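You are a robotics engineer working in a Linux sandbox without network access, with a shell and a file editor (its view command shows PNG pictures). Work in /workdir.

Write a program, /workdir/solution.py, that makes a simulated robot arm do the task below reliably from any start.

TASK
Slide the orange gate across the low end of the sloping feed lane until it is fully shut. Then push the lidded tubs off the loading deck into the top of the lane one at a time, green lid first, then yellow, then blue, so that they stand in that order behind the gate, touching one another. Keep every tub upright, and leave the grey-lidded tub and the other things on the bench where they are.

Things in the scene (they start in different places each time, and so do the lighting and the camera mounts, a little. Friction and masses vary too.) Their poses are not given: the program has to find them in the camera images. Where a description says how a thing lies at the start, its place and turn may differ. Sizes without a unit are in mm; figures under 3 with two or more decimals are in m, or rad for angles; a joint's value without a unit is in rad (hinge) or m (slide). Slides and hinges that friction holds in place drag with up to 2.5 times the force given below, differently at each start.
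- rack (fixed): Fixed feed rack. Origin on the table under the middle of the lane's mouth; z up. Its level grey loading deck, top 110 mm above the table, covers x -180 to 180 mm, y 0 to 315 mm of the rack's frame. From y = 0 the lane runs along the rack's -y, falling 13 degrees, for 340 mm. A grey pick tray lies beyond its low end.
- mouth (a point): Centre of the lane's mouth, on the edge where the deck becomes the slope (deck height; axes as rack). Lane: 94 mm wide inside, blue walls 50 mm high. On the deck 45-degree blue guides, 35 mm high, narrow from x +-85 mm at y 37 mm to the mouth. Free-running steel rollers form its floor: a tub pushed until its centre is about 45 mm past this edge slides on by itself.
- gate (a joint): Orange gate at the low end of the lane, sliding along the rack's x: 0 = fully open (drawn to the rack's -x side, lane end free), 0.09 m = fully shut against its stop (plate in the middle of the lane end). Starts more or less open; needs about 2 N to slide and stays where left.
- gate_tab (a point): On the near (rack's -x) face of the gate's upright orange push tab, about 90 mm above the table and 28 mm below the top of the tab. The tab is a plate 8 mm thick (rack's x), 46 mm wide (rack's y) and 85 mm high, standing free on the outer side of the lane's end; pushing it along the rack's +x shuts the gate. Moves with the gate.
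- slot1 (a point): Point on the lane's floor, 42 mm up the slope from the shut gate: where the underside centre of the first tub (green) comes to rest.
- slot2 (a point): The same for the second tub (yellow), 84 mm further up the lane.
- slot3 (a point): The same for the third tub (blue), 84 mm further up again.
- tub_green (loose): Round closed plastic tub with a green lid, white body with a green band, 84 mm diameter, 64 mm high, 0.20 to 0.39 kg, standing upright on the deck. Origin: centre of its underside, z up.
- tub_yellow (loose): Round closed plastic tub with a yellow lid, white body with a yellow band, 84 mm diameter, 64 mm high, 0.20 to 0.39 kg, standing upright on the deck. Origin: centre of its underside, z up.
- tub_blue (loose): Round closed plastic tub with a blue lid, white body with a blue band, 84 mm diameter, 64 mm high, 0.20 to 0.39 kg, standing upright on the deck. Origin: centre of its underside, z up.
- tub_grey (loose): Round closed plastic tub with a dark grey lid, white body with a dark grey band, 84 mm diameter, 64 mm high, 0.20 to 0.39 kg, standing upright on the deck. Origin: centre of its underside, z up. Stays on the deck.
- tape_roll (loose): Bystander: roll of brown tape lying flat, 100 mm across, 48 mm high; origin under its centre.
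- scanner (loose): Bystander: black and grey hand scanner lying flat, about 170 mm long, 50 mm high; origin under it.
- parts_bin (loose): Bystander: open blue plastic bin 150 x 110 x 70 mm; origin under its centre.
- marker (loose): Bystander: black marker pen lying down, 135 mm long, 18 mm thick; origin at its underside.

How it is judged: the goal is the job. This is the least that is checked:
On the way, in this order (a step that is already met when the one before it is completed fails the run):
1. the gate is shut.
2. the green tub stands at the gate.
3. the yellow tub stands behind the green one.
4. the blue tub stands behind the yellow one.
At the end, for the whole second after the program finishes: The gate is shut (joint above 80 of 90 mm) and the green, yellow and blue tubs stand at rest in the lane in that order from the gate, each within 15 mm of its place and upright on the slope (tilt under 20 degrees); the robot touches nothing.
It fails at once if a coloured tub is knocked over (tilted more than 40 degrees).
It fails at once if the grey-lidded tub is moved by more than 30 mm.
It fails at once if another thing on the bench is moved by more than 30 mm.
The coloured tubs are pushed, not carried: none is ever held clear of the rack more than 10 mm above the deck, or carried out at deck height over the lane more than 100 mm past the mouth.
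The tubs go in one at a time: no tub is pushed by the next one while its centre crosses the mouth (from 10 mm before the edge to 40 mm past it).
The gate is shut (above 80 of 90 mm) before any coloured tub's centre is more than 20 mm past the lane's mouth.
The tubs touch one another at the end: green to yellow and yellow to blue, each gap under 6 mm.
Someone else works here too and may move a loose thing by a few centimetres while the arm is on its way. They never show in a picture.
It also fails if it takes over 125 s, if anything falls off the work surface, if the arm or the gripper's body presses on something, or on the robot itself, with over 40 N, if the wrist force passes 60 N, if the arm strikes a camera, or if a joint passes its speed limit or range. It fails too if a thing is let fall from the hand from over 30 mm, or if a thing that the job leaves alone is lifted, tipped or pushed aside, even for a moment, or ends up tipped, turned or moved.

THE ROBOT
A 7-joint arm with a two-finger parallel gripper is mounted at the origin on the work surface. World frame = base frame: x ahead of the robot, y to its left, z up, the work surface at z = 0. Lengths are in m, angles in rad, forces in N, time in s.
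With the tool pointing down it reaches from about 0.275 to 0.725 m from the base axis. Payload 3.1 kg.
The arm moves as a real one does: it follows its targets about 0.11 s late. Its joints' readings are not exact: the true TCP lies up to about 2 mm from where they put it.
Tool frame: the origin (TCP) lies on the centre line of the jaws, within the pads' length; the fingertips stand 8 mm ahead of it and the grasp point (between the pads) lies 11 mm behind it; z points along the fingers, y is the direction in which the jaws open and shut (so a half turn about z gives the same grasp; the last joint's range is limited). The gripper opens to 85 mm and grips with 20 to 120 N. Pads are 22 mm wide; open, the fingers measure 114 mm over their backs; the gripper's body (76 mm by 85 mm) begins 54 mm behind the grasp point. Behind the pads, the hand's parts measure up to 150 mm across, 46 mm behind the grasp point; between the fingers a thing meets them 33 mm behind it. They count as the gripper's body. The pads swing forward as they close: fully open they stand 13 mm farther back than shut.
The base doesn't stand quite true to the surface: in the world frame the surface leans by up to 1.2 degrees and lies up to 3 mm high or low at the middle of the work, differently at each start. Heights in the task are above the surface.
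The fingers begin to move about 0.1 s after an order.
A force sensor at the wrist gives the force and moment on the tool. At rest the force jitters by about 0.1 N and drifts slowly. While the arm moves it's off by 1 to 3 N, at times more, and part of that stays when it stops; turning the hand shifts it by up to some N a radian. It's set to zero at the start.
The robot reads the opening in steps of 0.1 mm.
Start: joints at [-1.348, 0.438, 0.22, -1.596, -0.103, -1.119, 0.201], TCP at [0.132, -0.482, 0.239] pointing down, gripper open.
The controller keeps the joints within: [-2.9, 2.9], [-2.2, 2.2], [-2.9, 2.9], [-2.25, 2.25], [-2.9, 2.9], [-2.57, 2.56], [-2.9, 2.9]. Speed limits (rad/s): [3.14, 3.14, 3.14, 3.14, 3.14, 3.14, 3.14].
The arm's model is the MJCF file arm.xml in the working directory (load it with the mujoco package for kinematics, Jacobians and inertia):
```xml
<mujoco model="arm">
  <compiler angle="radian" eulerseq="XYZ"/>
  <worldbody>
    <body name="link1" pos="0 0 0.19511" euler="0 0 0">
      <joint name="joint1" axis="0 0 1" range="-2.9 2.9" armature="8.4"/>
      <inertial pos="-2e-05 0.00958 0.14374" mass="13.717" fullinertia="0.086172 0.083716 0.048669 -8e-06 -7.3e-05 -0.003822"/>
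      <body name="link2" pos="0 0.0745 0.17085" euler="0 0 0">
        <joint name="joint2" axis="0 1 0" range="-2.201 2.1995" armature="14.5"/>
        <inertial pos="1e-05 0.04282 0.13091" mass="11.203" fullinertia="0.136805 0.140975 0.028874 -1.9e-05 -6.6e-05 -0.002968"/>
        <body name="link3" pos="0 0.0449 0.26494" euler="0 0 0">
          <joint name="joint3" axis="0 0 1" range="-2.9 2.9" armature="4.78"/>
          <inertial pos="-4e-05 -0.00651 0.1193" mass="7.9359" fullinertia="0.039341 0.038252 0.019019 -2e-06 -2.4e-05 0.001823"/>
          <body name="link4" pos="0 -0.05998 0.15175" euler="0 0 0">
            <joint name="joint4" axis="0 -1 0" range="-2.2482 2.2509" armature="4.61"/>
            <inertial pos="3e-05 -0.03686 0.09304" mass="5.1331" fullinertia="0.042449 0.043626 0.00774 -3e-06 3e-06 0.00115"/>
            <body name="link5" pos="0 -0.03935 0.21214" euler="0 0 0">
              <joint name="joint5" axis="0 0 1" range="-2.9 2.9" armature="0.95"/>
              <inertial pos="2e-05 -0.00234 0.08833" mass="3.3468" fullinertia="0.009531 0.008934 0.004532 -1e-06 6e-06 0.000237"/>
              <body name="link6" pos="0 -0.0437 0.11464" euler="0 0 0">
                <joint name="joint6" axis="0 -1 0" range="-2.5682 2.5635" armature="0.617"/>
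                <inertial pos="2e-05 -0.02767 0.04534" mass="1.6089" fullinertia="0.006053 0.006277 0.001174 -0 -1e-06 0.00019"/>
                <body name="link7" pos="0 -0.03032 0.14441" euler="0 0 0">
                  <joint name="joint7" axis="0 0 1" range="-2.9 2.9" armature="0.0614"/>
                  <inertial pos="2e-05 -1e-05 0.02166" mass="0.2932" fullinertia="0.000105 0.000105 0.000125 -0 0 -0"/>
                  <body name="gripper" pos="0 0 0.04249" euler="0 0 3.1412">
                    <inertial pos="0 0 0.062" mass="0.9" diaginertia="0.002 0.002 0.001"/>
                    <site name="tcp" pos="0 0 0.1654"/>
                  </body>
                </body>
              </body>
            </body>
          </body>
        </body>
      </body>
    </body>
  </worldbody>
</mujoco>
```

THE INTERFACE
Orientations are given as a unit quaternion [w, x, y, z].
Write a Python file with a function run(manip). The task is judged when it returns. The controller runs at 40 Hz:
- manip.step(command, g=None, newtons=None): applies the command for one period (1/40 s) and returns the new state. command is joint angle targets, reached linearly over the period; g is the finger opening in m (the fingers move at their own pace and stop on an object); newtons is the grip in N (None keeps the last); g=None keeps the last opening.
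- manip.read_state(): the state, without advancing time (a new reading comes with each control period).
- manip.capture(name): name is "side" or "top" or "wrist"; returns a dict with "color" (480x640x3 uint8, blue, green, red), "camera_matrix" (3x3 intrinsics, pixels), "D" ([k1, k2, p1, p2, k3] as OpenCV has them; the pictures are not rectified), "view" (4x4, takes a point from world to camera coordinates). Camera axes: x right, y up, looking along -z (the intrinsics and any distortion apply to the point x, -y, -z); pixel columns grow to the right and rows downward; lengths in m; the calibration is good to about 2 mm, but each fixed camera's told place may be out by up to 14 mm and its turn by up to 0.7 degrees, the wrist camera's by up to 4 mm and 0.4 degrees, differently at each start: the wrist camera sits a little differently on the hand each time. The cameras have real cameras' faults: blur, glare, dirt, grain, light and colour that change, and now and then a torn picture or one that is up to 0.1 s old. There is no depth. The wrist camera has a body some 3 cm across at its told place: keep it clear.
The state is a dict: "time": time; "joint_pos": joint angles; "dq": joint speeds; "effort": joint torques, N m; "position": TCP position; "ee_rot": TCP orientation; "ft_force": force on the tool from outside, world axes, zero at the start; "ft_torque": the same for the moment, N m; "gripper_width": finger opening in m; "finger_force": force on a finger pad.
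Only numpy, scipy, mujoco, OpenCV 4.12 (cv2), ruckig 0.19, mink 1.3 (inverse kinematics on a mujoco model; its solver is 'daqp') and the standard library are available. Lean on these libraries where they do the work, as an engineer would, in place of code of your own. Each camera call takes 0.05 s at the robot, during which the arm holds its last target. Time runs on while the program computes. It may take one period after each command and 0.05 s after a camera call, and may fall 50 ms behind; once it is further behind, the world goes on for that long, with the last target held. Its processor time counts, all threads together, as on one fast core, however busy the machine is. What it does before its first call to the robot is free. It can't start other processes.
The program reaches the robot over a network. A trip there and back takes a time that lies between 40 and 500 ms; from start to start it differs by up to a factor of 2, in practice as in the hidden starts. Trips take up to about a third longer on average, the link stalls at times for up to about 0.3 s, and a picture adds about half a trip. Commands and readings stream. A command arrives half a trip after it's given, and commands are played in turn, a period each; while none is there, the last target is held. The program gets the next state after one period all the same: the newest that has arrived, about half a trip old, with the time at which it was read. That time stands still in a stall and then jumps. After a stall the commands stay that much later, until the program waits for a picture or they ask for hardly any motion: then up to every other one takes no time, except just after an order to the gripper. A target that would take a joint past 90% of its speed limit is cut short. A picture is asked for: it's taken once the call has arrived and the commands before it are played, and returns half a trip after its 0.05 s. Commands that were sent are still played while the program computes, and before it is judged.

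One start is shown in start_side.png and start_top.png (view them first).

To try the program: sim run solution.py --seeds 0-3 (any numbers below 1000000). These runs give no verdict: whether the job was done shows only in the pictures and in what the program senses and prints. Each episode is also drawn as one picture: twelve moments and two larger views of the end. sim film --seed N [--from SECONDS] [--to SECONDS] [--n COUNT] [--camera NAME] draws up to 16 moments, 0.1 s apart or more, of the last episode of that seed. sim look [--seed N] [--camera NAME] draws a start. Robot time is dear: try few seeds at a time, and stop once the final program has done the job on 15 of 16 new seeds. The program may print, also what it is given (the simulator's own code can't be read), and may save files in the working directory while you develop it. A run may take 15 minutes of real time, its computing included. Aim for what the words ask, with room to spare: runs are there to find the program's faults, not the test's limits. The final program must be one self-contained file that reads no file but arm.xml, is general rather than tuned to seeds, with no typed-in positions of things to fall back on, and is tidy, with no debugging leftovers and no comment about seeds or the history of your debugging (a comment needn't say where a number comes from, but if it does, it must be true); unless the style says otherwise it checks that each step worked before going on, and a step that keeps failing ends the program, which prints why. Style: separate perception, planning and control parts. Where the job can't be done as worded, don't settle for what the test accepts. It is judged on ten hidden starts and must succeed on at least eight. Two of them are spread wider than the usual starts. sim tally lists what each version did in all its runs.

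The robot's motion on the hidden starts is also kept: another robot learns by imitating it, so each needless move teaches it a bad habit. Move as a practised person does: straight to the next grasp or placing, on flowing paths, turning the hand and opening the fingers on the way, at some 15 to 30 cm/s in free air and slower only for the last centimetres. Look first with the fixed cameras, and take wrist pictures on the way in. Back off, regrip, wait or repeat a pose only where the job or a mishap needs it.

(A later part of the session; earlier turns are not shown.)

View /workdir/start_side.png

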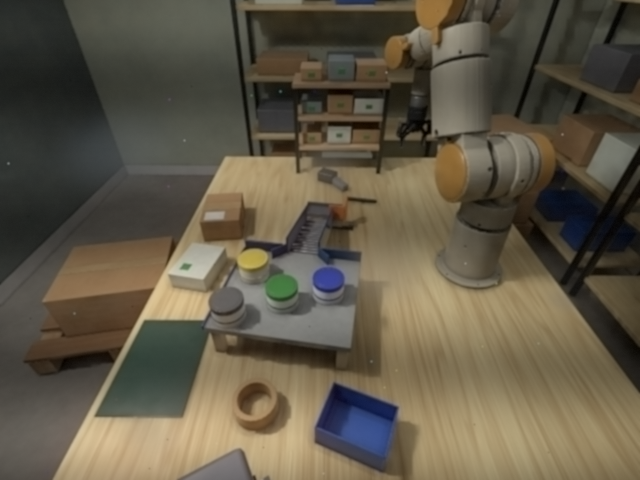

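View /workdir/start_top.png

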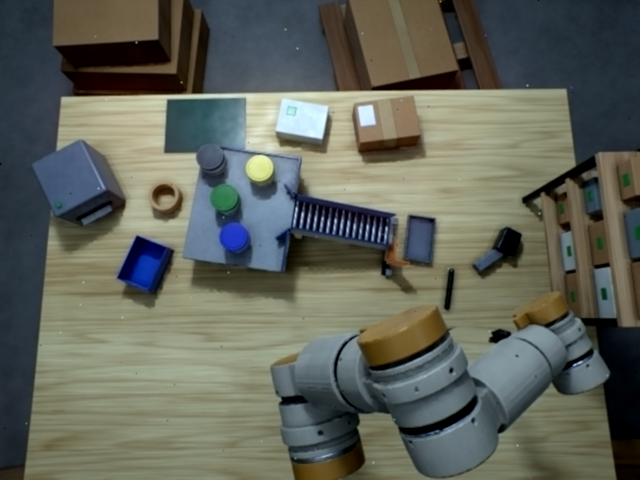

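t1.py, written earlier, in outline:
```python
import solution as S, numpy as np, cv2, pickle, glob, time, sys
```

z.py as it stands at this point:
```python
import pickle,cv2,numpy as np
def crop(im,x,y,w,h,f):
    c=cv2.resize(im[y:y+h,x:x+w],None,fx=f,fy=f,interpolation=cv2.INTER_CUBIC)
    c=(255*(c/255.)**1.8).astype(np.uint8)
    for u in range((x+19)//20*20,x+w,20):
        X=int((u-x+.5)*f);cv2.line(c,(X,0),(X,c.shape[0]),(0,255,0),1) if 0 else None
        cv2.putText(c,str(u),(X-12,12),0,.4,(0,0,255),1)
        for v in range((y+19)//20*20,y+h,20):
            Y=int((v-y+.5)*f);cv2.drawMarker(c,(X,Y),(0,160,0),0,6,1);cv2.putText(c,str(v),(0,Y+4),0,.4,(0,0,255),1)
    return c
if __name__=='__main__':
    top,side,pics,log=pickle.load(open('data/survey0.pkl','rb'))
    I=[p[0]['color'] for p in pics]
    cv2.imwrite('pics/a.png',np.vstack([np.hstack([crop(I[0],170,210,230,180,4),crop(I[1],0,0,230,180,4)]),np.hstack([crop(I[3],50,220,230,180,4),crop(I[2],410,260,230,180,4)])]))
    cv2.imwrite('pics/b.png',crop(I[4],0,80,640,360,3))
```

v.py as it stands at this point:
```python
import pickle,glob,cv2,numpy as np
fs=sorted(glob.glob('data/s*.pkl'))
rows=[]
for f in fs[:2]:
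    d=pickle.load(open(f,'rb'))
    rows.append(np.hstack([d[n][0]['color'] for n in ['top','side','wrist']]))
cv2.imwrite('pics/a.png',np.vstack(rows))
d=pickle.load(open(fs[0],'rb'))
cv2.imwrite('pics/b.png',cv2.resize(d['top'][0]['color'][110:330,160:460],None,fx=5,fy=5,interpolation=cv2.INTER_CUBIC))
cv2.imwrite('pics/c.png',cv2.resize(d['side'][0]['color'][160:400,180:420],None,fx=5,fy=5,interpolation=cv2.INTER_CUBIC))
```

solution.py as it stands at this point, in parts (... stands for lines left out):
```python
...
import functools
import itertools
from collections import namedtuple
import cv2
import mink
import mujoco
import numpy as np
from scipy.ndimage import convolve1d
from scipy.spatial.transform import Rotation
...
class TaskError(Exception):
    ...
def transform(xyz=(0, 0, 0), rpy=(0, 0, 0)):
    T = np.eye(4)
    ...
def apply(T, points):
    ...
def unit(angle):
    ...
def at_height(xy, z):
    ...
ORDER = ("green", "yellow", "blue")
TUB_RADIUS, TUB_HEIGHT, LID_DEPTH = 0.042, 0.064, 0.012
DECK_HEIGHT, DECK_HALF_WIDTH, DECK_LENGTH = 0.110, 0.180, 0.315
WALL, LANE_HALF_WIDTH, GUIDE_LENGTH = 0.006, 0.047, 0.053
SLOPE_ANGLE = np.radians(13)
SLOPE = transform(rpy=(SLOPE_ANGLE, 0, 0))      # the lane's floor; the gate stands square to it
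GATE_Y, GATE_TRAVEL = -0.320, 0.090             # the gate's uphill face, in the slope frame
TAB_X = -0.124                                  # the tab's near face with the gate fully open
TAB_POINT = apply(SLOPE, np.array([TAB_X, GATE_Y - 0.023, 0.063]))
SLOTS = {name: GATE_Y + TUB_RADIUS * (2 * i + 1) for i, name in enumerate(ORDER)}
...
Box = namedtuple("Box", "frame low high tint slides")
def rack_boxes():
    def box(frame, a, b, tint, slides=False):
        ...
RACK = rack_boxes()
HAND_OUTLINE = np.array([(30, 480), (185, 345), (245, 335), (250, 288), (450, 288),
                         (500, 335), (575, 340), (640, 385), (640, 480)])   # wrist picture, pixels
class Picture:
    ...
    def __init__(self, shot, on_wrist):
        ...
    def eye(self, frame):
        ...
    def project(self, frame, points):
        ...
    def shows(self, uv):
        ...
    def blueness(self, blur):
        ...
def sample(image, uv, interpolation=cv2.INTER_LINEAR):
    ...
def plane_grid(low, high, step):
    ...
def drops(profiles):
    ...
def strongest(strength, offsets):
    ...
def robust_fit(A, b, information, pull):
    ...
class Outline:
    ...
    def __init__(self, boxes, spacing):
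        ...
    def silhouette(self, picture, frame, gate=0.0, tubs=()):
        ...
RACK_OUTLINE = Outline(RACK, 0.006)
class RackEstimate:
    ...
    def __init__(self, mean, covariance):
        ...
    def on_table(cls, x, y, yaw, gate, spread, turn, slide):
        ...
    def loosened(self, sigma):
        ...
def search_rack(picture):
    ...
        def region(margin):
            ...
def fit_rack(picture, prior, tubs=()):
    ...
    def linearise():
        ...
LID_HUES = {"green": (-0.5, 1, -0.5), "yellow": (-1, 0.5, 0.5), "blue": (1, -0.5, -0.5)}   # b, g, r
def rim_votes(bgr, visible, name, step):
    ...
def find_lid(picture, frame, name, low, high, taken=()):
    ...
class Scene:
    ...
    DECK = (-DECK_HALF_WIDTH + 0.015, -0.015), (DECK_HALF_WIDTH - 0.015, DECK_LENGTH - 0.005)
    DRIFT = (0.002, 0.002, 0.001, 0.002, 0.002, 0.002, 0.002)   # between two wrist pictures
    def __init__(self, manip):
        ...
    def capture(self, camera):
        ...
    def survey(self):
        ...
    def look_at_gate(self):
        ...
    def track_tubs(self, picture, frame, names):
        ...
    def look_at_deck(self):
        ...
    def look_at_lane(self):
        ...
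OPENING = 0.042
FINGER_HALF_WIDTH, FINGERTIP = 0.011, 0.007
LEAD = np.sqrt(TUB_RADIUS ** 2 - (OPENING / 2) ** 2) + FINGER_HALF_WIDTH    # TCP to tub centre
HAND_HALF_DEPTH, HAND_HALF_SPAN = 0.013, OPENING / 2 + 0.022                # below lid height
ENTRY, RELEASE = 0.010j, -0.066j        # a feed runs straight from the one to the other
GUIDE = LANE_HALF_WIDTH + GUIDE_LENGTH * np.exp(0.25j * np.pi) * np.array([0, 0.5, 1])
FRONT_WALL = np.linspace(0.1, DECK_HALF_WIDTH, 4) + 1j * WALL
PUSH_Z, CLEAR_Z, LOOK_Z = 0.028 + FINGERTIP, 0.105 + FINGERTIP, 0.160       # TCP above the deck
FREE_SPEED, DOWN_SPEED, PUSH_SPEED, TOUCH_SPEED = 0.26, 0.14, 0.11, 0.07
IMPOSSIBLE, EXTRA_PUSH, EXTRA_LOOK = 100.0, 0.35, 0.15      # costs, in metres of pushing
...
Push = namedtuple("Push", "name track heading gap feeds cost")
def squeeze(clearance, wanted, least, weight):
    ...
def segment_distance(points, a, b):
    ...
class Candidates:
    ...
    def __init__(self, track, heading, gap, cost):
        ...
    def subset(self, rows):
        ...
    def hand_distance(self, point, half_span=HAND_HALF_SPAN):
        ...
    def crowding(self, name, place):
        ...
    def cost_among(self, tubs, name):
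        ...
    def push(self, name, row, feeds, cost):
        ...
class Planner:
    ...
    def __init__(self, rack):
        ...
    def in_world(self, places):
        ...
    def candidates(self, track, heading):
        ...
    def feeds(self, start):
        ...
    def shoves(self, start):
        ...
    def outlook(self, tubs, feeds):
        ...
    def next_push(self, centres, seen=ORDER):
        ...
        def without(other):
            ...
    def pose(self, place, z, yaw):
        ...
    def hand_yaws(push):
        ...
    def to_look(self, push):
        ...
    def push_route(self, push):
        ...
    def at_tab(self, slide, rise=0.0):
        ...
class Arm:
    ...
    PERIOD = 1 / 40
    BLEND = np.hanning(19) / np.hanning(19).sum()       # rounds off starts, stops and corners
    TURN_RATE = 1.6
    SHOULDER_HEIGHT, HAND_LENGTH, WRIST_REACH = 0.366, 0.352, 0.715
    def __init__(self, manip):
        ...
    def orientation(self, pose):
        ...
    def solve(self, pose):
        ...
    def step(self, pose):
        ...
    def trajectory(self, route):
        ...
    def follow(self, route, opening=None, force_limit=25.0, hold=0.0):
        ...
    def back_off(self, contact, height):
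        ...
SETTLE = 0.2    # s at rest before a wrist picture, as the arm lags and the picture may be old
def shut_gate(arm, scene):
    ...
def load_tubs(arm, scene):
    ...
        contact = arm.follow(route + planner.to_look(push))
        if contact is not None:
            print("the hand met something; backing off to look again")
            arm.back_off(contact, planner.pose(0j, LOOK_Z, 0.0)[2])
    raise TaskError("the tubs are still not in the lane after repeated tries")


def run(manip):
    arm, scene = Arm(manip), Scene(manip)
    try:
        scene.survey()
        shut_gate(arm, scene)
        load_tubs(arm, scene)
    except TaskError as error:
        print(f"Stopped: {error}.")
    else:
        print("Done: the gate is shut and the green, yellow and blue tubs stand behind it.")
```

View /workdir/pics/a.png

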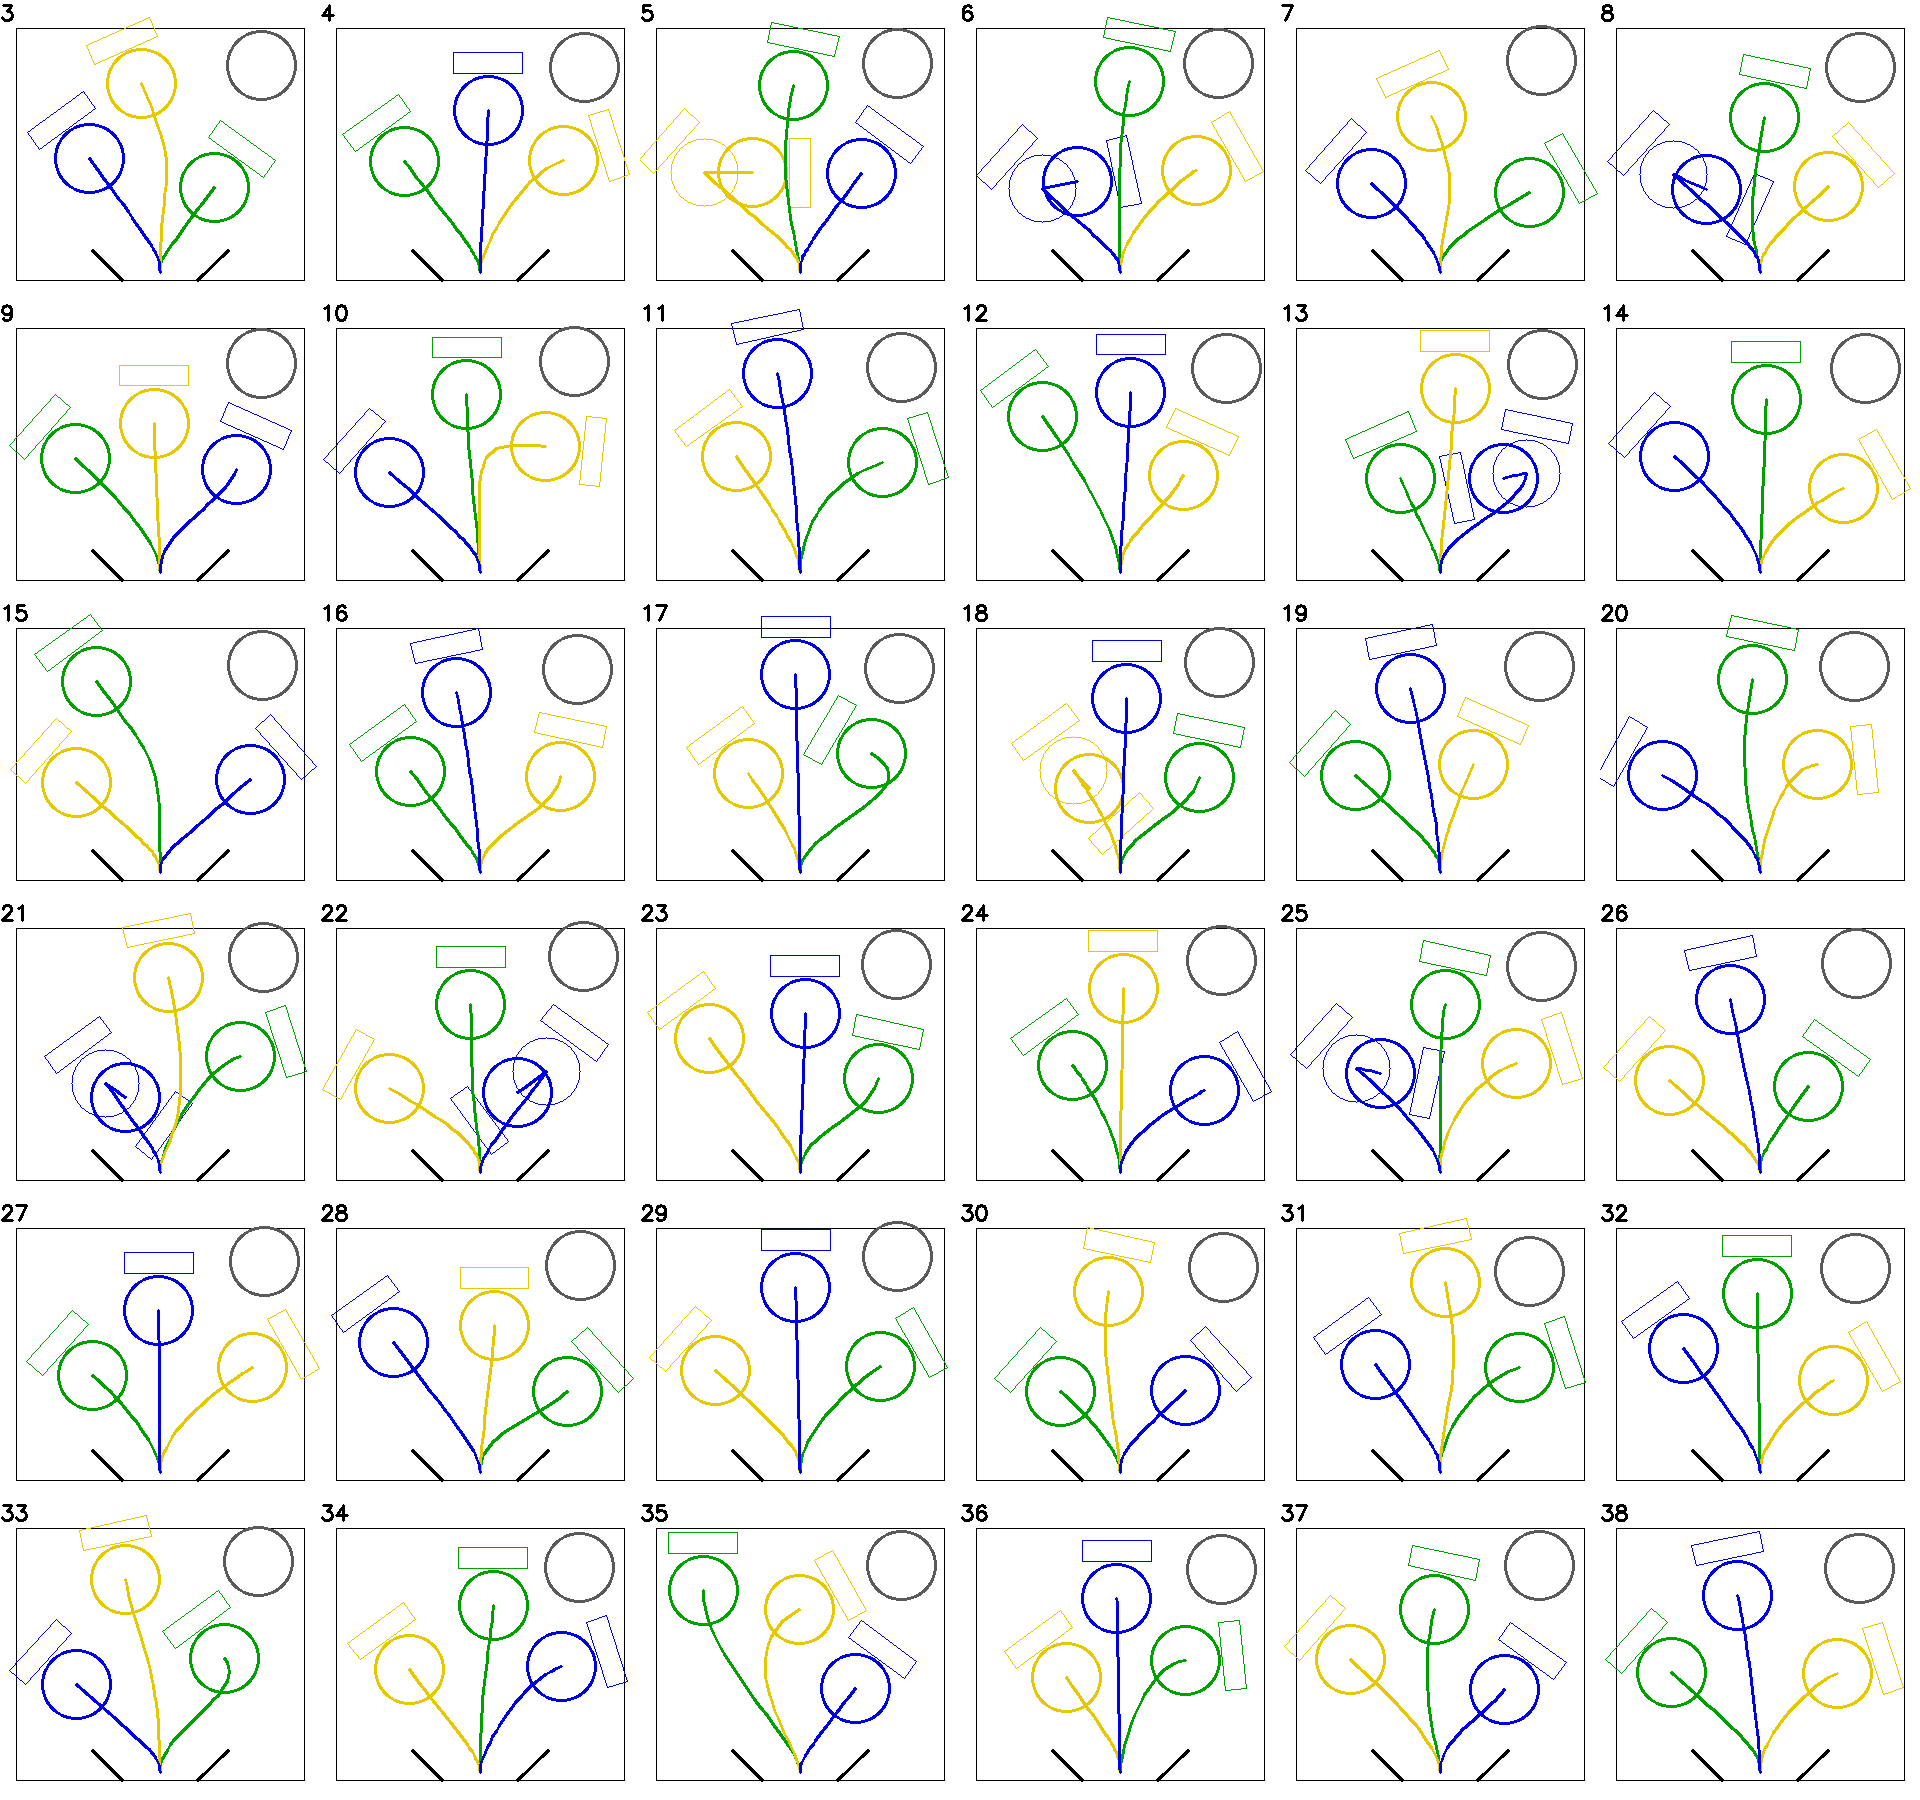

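```bash
cd /workdir; cat > t3.py <<'E'
import solution as S, numpy as np, cv2, pickle,time
from t1 import draw
top,side,pics,log=pickle.load(open('data/survey0.pkl','rb'))
class M:
    def capture(s,n): return top if n=='top' else s.w
m=M();sc=S.Scene(m);sc.survey();print(sc.overhead.mean*1e3,{k:v*1e3 for k,v in sc.tubs.items()});ims=[]
for i,p in enumerate(pics):
    m.w=p[0];t=time.process_time();pic=S.Picture(p[0],True)
    sh=S.fit_rack(pic,sc.rack.loosened(sc.DRIFT),sc.tubs.values())[1]
    t=time.process_time();sc.look_at_gate() if i<4 else sc.look_at_deck()
    print(i,round(sh,2),sc.rack.mean*1e3,{k:(sc.tubs[k]*1e3).round(1) for k in sc.seen},round(time.process_time()-t,2))
    ims.append(draw(p[0]['color'],pic,sc.rack,sc.tubs,1))
cv2.imwrite('pics/a.png',np.vstack([np.hstack(ims[i:i+3]) for i in range(0,9,3)]))
E
OMP_NUM_THREADS=1 python t3.py
cat > mkdev.py <<'E'
s=open('solution.py').read().replace('def run(manip):','def run_job(manip):')
s+='''
import pickle
class Rec:
    def __init__(s,m): s.m=m;s.steps=[];s.shots=[]
    def read_state(s): return s.m.read_state()
    def step(s,q,g=None,newtons=None):
        r=s.m.step(q,g=g,newtons=newtons);s.steps.append((np.array(q),r));return r
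    def capture(s,n):
        c=s.m.capture(n);s.shots.append((n,c,s.m.read_state(),len(s.steps)));return c
def run(manip):
    r=Rec(manip)
    try: run_job(r)
    finally:
        tag='%06d'%(int(abs(r.shots[0][1]['view'][0,3])*1e8)%1000000);print('rec',tag)
        pickle.dump((r.steps,r.shots),open('/workdir/data/run_%s.pkl'%tag,'wb'))
'''
open('dev.py','w').write(s)
E
python mkdev.py
```

View /workdir/pics/a.png

```text
[ 565.244  103.921  117.124   -3.788   -0.607 -188.735    8.156] {'green': array([-34.614, 245.108]), 'yellow': array([-116.607,  133.471]), 'blue': array([ 91.454, 114.92 ]), 'grey': array([126.114, 263.256])}
0 0.82 [ 559.056  101.829  113.502    4.137    2.294 -197.552    3.789] {} 0.16
1 0.71 [ 561.537  102.496  112.96     4.93    -8.47  -199.377    2.264] {} 0.08
2 0.68 [ 558.405  105.513  115.471    8.652  -12.537 -199.937    2.091] {} 0.06
3 0.87 [ 558.996  102.399  115.162   15.44   -11.814 -204.531    4.071] {} 0.07
4 0.7 [ 555.174  102.889  113.646   14.178   -2.208 -199.773    4.088] {'blue': array([ 92.2, 117.6])} 0.14
5 0.85 [ 552.944  102.341  113.895   14.016   -0.3   -198.085    4.102] {'yellow': array([-114.4,  136.1]), 'grey': array([124.3, 266.2]), 'blue': array([ 92. , 118.1]), 'green': array([-33.6, 248.7])} 0.13
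6 0.47 [ 552.92   102.793  114.094   16.167    0.485 -200.014    4.103] {'yellow': array([-114.2,  134.8]), 'blue': array([ 91.4, 118.5]), 'green': array([-35.3, 247.6])} 0.12
7 0.91 [ 552.517  101.856  115.199   16.997    4.583 -200.383    4.137] {'yellow': array([-114.8,  137.3]), 'green': array([-35.8, 247.6])} 0.14
8 0.89 [ 553.73   103.459  114.52    13.067    7.239 -199.02     4.17 ] {'yellow': array([-116.4,  134.9]), 'green': array([-36., 245.])} 0.14
```

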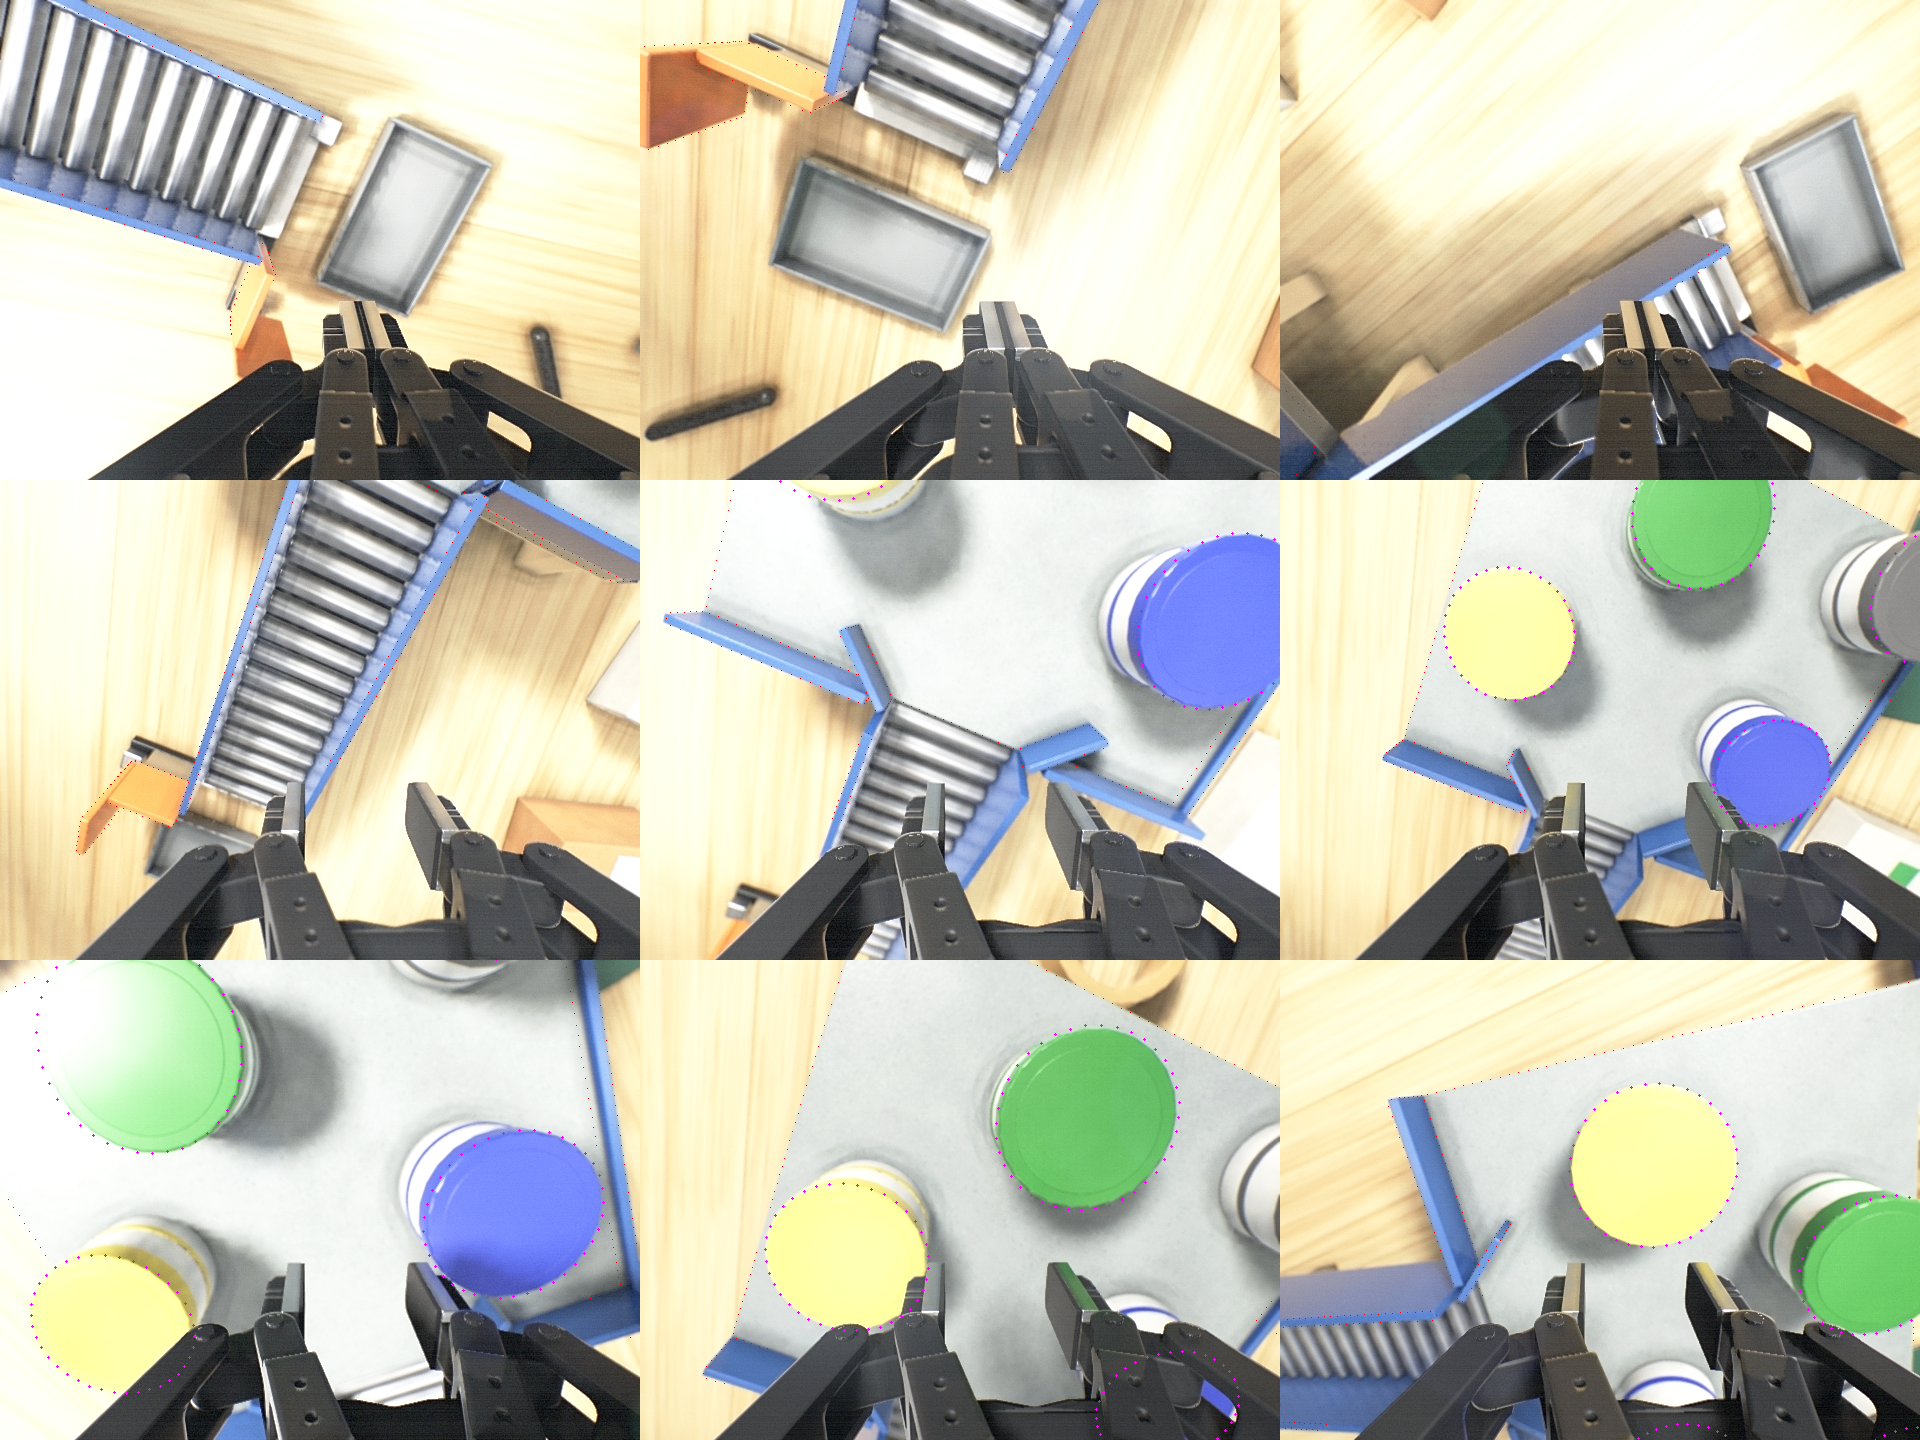

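```bash
cd /workdir; sim run dev.py --seeds 0
```

```text
seed 0: ran (32.51 s, 0.12 s of it while the program computed)
  peaks (forces smoothed over 0.04 s; joint_speed as a share of its limit): {'wrist_N': 27.0, 'joint_speed': 0.48}
  printed:
    gate [ 0.44501358 -0.23174191  0.10281543] [ 0.44553985 -0.23194834  0.10287639 -0.20074322]
    11.6 green True 0.25 {'green', 'yellow', 'grey'} {'green': array([-38., 249.]), 'yellow': array([-116.,  140.]), 'blue': array([ 92., 115.]), 'grey': array([117., 269.])}
    18.7 yellow True 0.2 {'yellow'} {'yellow': array([-117.,  135.]), 'blue': array([ 91., 115.]), 'grey': array([117., 269.])}
    25.3 blue True 0.22 {'blue'} {'blue': array([ 89., 119.]), 'grey': array([117., 269.])}
    Done: the gate is shut and the green, yellow and blue tubs stand behind it.
    rec 779216
seed 0 drawn, picture: /workdir/pics/film_4_0.png
1 run
```

View /workdir/pics/film_4_0.png

```bash
cd /workdir; cat > ana.py <<'E'
import solution as S, numpy as np, cv2, pickle,sys,mujoco
from t1 import draw
np.set_printoptions(precision=1,suppress=True,linewidth=220)
m=mujoco.MjModel.from_xml_path('arm.xml');d=mujoco.MjData(m)
def fk(q): d.qpos[:]=q;mujoco.mj_kinematics(m,d);return d.site_xpos[0].copy()
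def load(tag): return pickle.load(open(f'data/run_{tag}.pkl','rb'))
def plot(steps,W=1900,H=260):
    t=np.array([s['time'] for q,s in steps]);P=np.array([s['position'] for q,s in steps]);F=np.array([s['ft_force'] for q,s in steps])
    im=np.full((H,W,3),255,np.uint8);X=lambda t:(t/40*W).astype(int)
    for k in range(0,40,2):cv2.line(im,(int(k/40*W),0),(int(k/40*W),H),(225,225,225));cv2.putText(im,str(k),(int(k/40*W),12),0,.4,0)
    for k in range(0,4):cv2.line(im,(0,H-10-k*80),(W,H-10-k*80),(225,225,225))
    u,i=np.unique(t,return_index=True);v=np.linalg.norm(P[i][4:]-P[i][:-4],axis=1)/(u[4:]-u[:-4])
    for tt,y,c in[(u[2:-2],v*800,(200,0,0)),(t,np.linalg.norm(F,axis=1)*8,(0,0,220)),(t,P[:,2]*800,(0,150,0))]:
        cv2.polylines(im,[np.c_[X(tt),(H-10-y).astype(int)]],False,c,1,cv2.LINE_AA)
    return im
if __name__=='__main__':
    steps,shots=load(sys.argv[1])
    F=np.array([np.linalg.norm(s['ft_force']) for q,s in steps]);k=F[:shots[2][3]].argmax()
    for q,s in steps[k-45:k+8:2]:print(round(s['time'],2),fk(q)*1e3,s['position']*1e3,s['ft_force'])
    ims=[c['color'] for n,c,s,i in shots if n=='wrist'][:5]+[shots[-1][1]['color']]
    while len(ims)<6:ims.append(0*ims[0])
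    cv2.imwrite('pics/a.png',np.vstack([np.hstack(ims[:3]),np.hstack(ims[3:]),plot(steps,1920)]))
E
python ana.py 779216
```

View /workdir/pics/a.png

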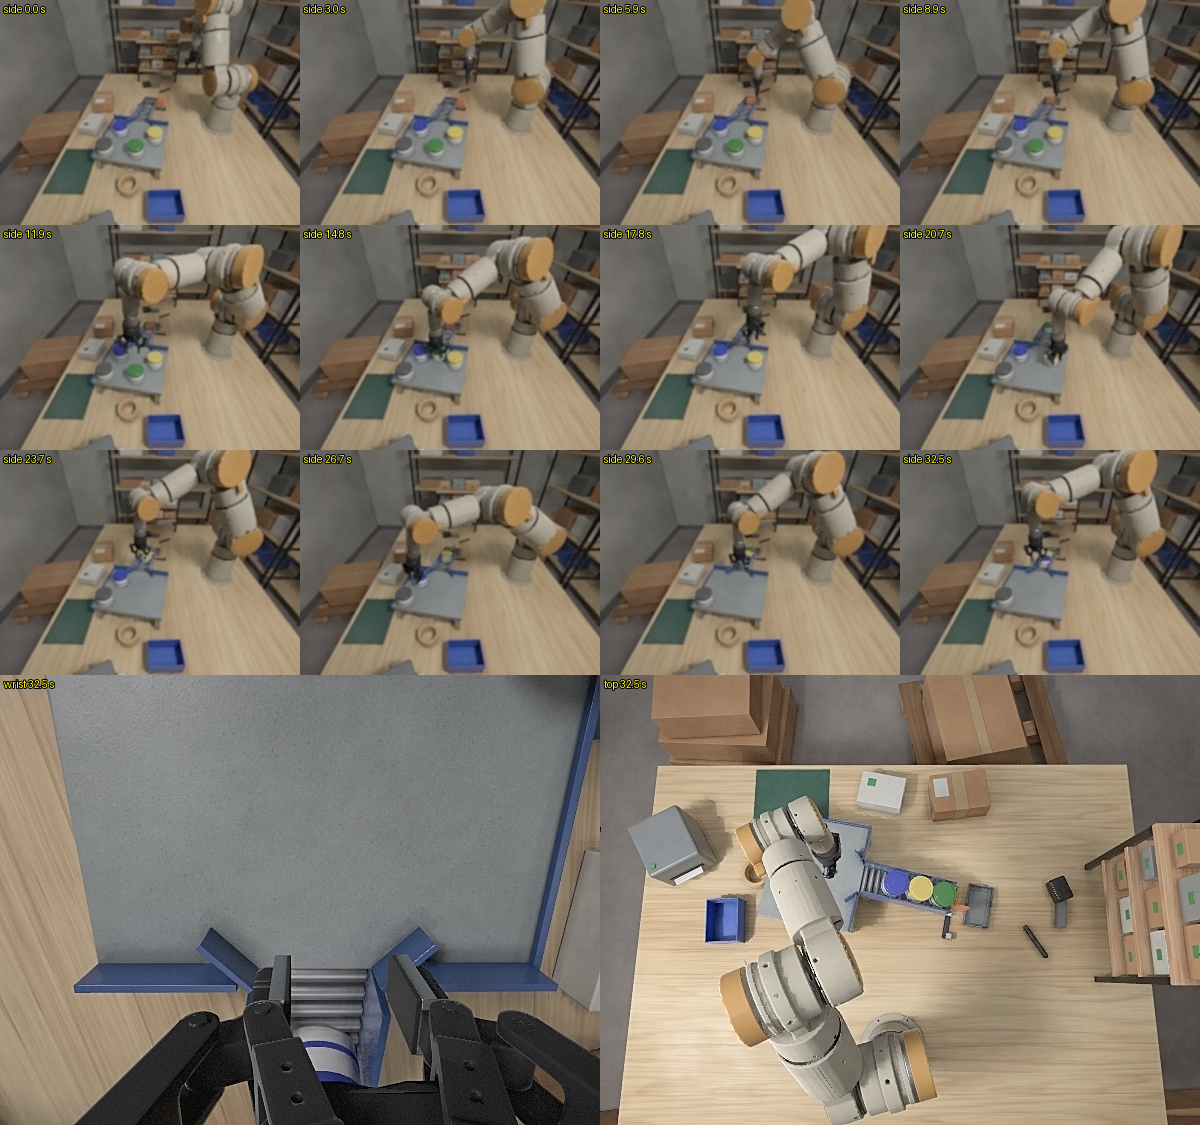

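```text
6.67 [ 446.6 -232.2  102.9] [ 443.8 -231.5  102.9] [-3.7  2.4 -2.4]
6.72 [ 446.9 -232.2  102.9] [ 444.  -231.5  102.9] [-3.9  2.4 -2.1]
6.72 [ 447.2 -232.3  102.9] [ 444.  -231.5  102.9] [-3.9  2.4 -2.1]
6.77 [ 447.5 -232.4  102.9] [ 444.4 -231.6  102.9] [-4.   2.6 -2.3]
6.85 [ 447.8 -232.4  102.9] [ 444.8 -231.7  102.9] [-3.6  2.8 -1.7]
6.9 [ 448.1 -232.5  102.9] [ 445.  -231.7  102.9] [-5.   3.2 -0.5]
6.97 [ 448.4 -232.5  102.9] [ 445.  -231.7  102.9] [-6.1  4.1  0.6]
7.02 [ 448.7 -232.6  102.9] [ 445.  -231.7  102.8] [-6.8  4.7  1.5]
7.07 [ 449.  -232.7  102.9] [ 445.  -231.7  102.8] [-7.7  5.   2.6]
7.11 [ 449.3 -232.7  102.9] [ 445.  -231.7  102.8] [-8.5  5.6  3.3]
7.16 [ 449.6 -232.8  102.8] [ 445.  -231.8  102.8] [-9.1  6.2  4.6]
7.19 [ 449.9 -232.8  102.8] [ 445.  -231.7  102.8] [-9.6  6.3  5.2]
7.24 [ 450.2 -232.9  102.8] [ 445.  -231.7  102.8] [-10.4   6.8   6. ]
7.29 [ 450.3 -232.9  102.8] [ 445.  -231.8  102.8] [-11.5   7.3   6.9]
7.34 [ 450.1 -232.9  102.9] [ 445.  -231.7  102.8] [-11.9   7.4   8. ]
7.38 [ 449.5 -232.8  103. ] [ 445.  -231.8  102.8] [-12.7   7.8   8.9]
7.42 [ 448.  -232.5  103.3] [ 445.  -231.8  102.8] [-13.6   8.3   9.4]
7.47 [ 445.4 -231.9  104.1] [ 445.  -231.8  102.8] [-14.2   8.5  10.5]
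7.55 [ 442.1 -231.3  106.1] [ 445.  -231.8  102.8] [-15.4   9.4  12.2]
7.62 [ 438.4 -230.6  110.2] [ 445.1 -231.8  102.8] [-16.8  10.1  13.3]
7.67 [ 435.1 -230.1  116.8] [ 445.1 -231.8  102.7] [-17.4  10.5  14.1]
7.71 [ 432.5 -229.7  126. ] [ 445.1 -231.8  102.8] [-18.1  10.9  15.3]
7.76 [ 430.5 -229.2  137.1] [ 445.1 -231.8  102.7] [-18.8  11.4  16.3]
7.82 [ 429.3 -228.   148.6] [ 445.  -232.   102.7] [-19.4   5.5   6.8]
7.87 [ 429.  -225.1  159. ] [ 444.8 -233.1  102.4] [-15.4   0.3   0.7]
7.92 [ 429.5 -219.7  167.3] [ 444.6 -233.8  102.6] [-14.6  -1.4  -2.1]
7.96 [ 431.1 -211.6  173.4] [ 444.6 -233.6  102.6] [-12.8  -2.   -0.5]
```

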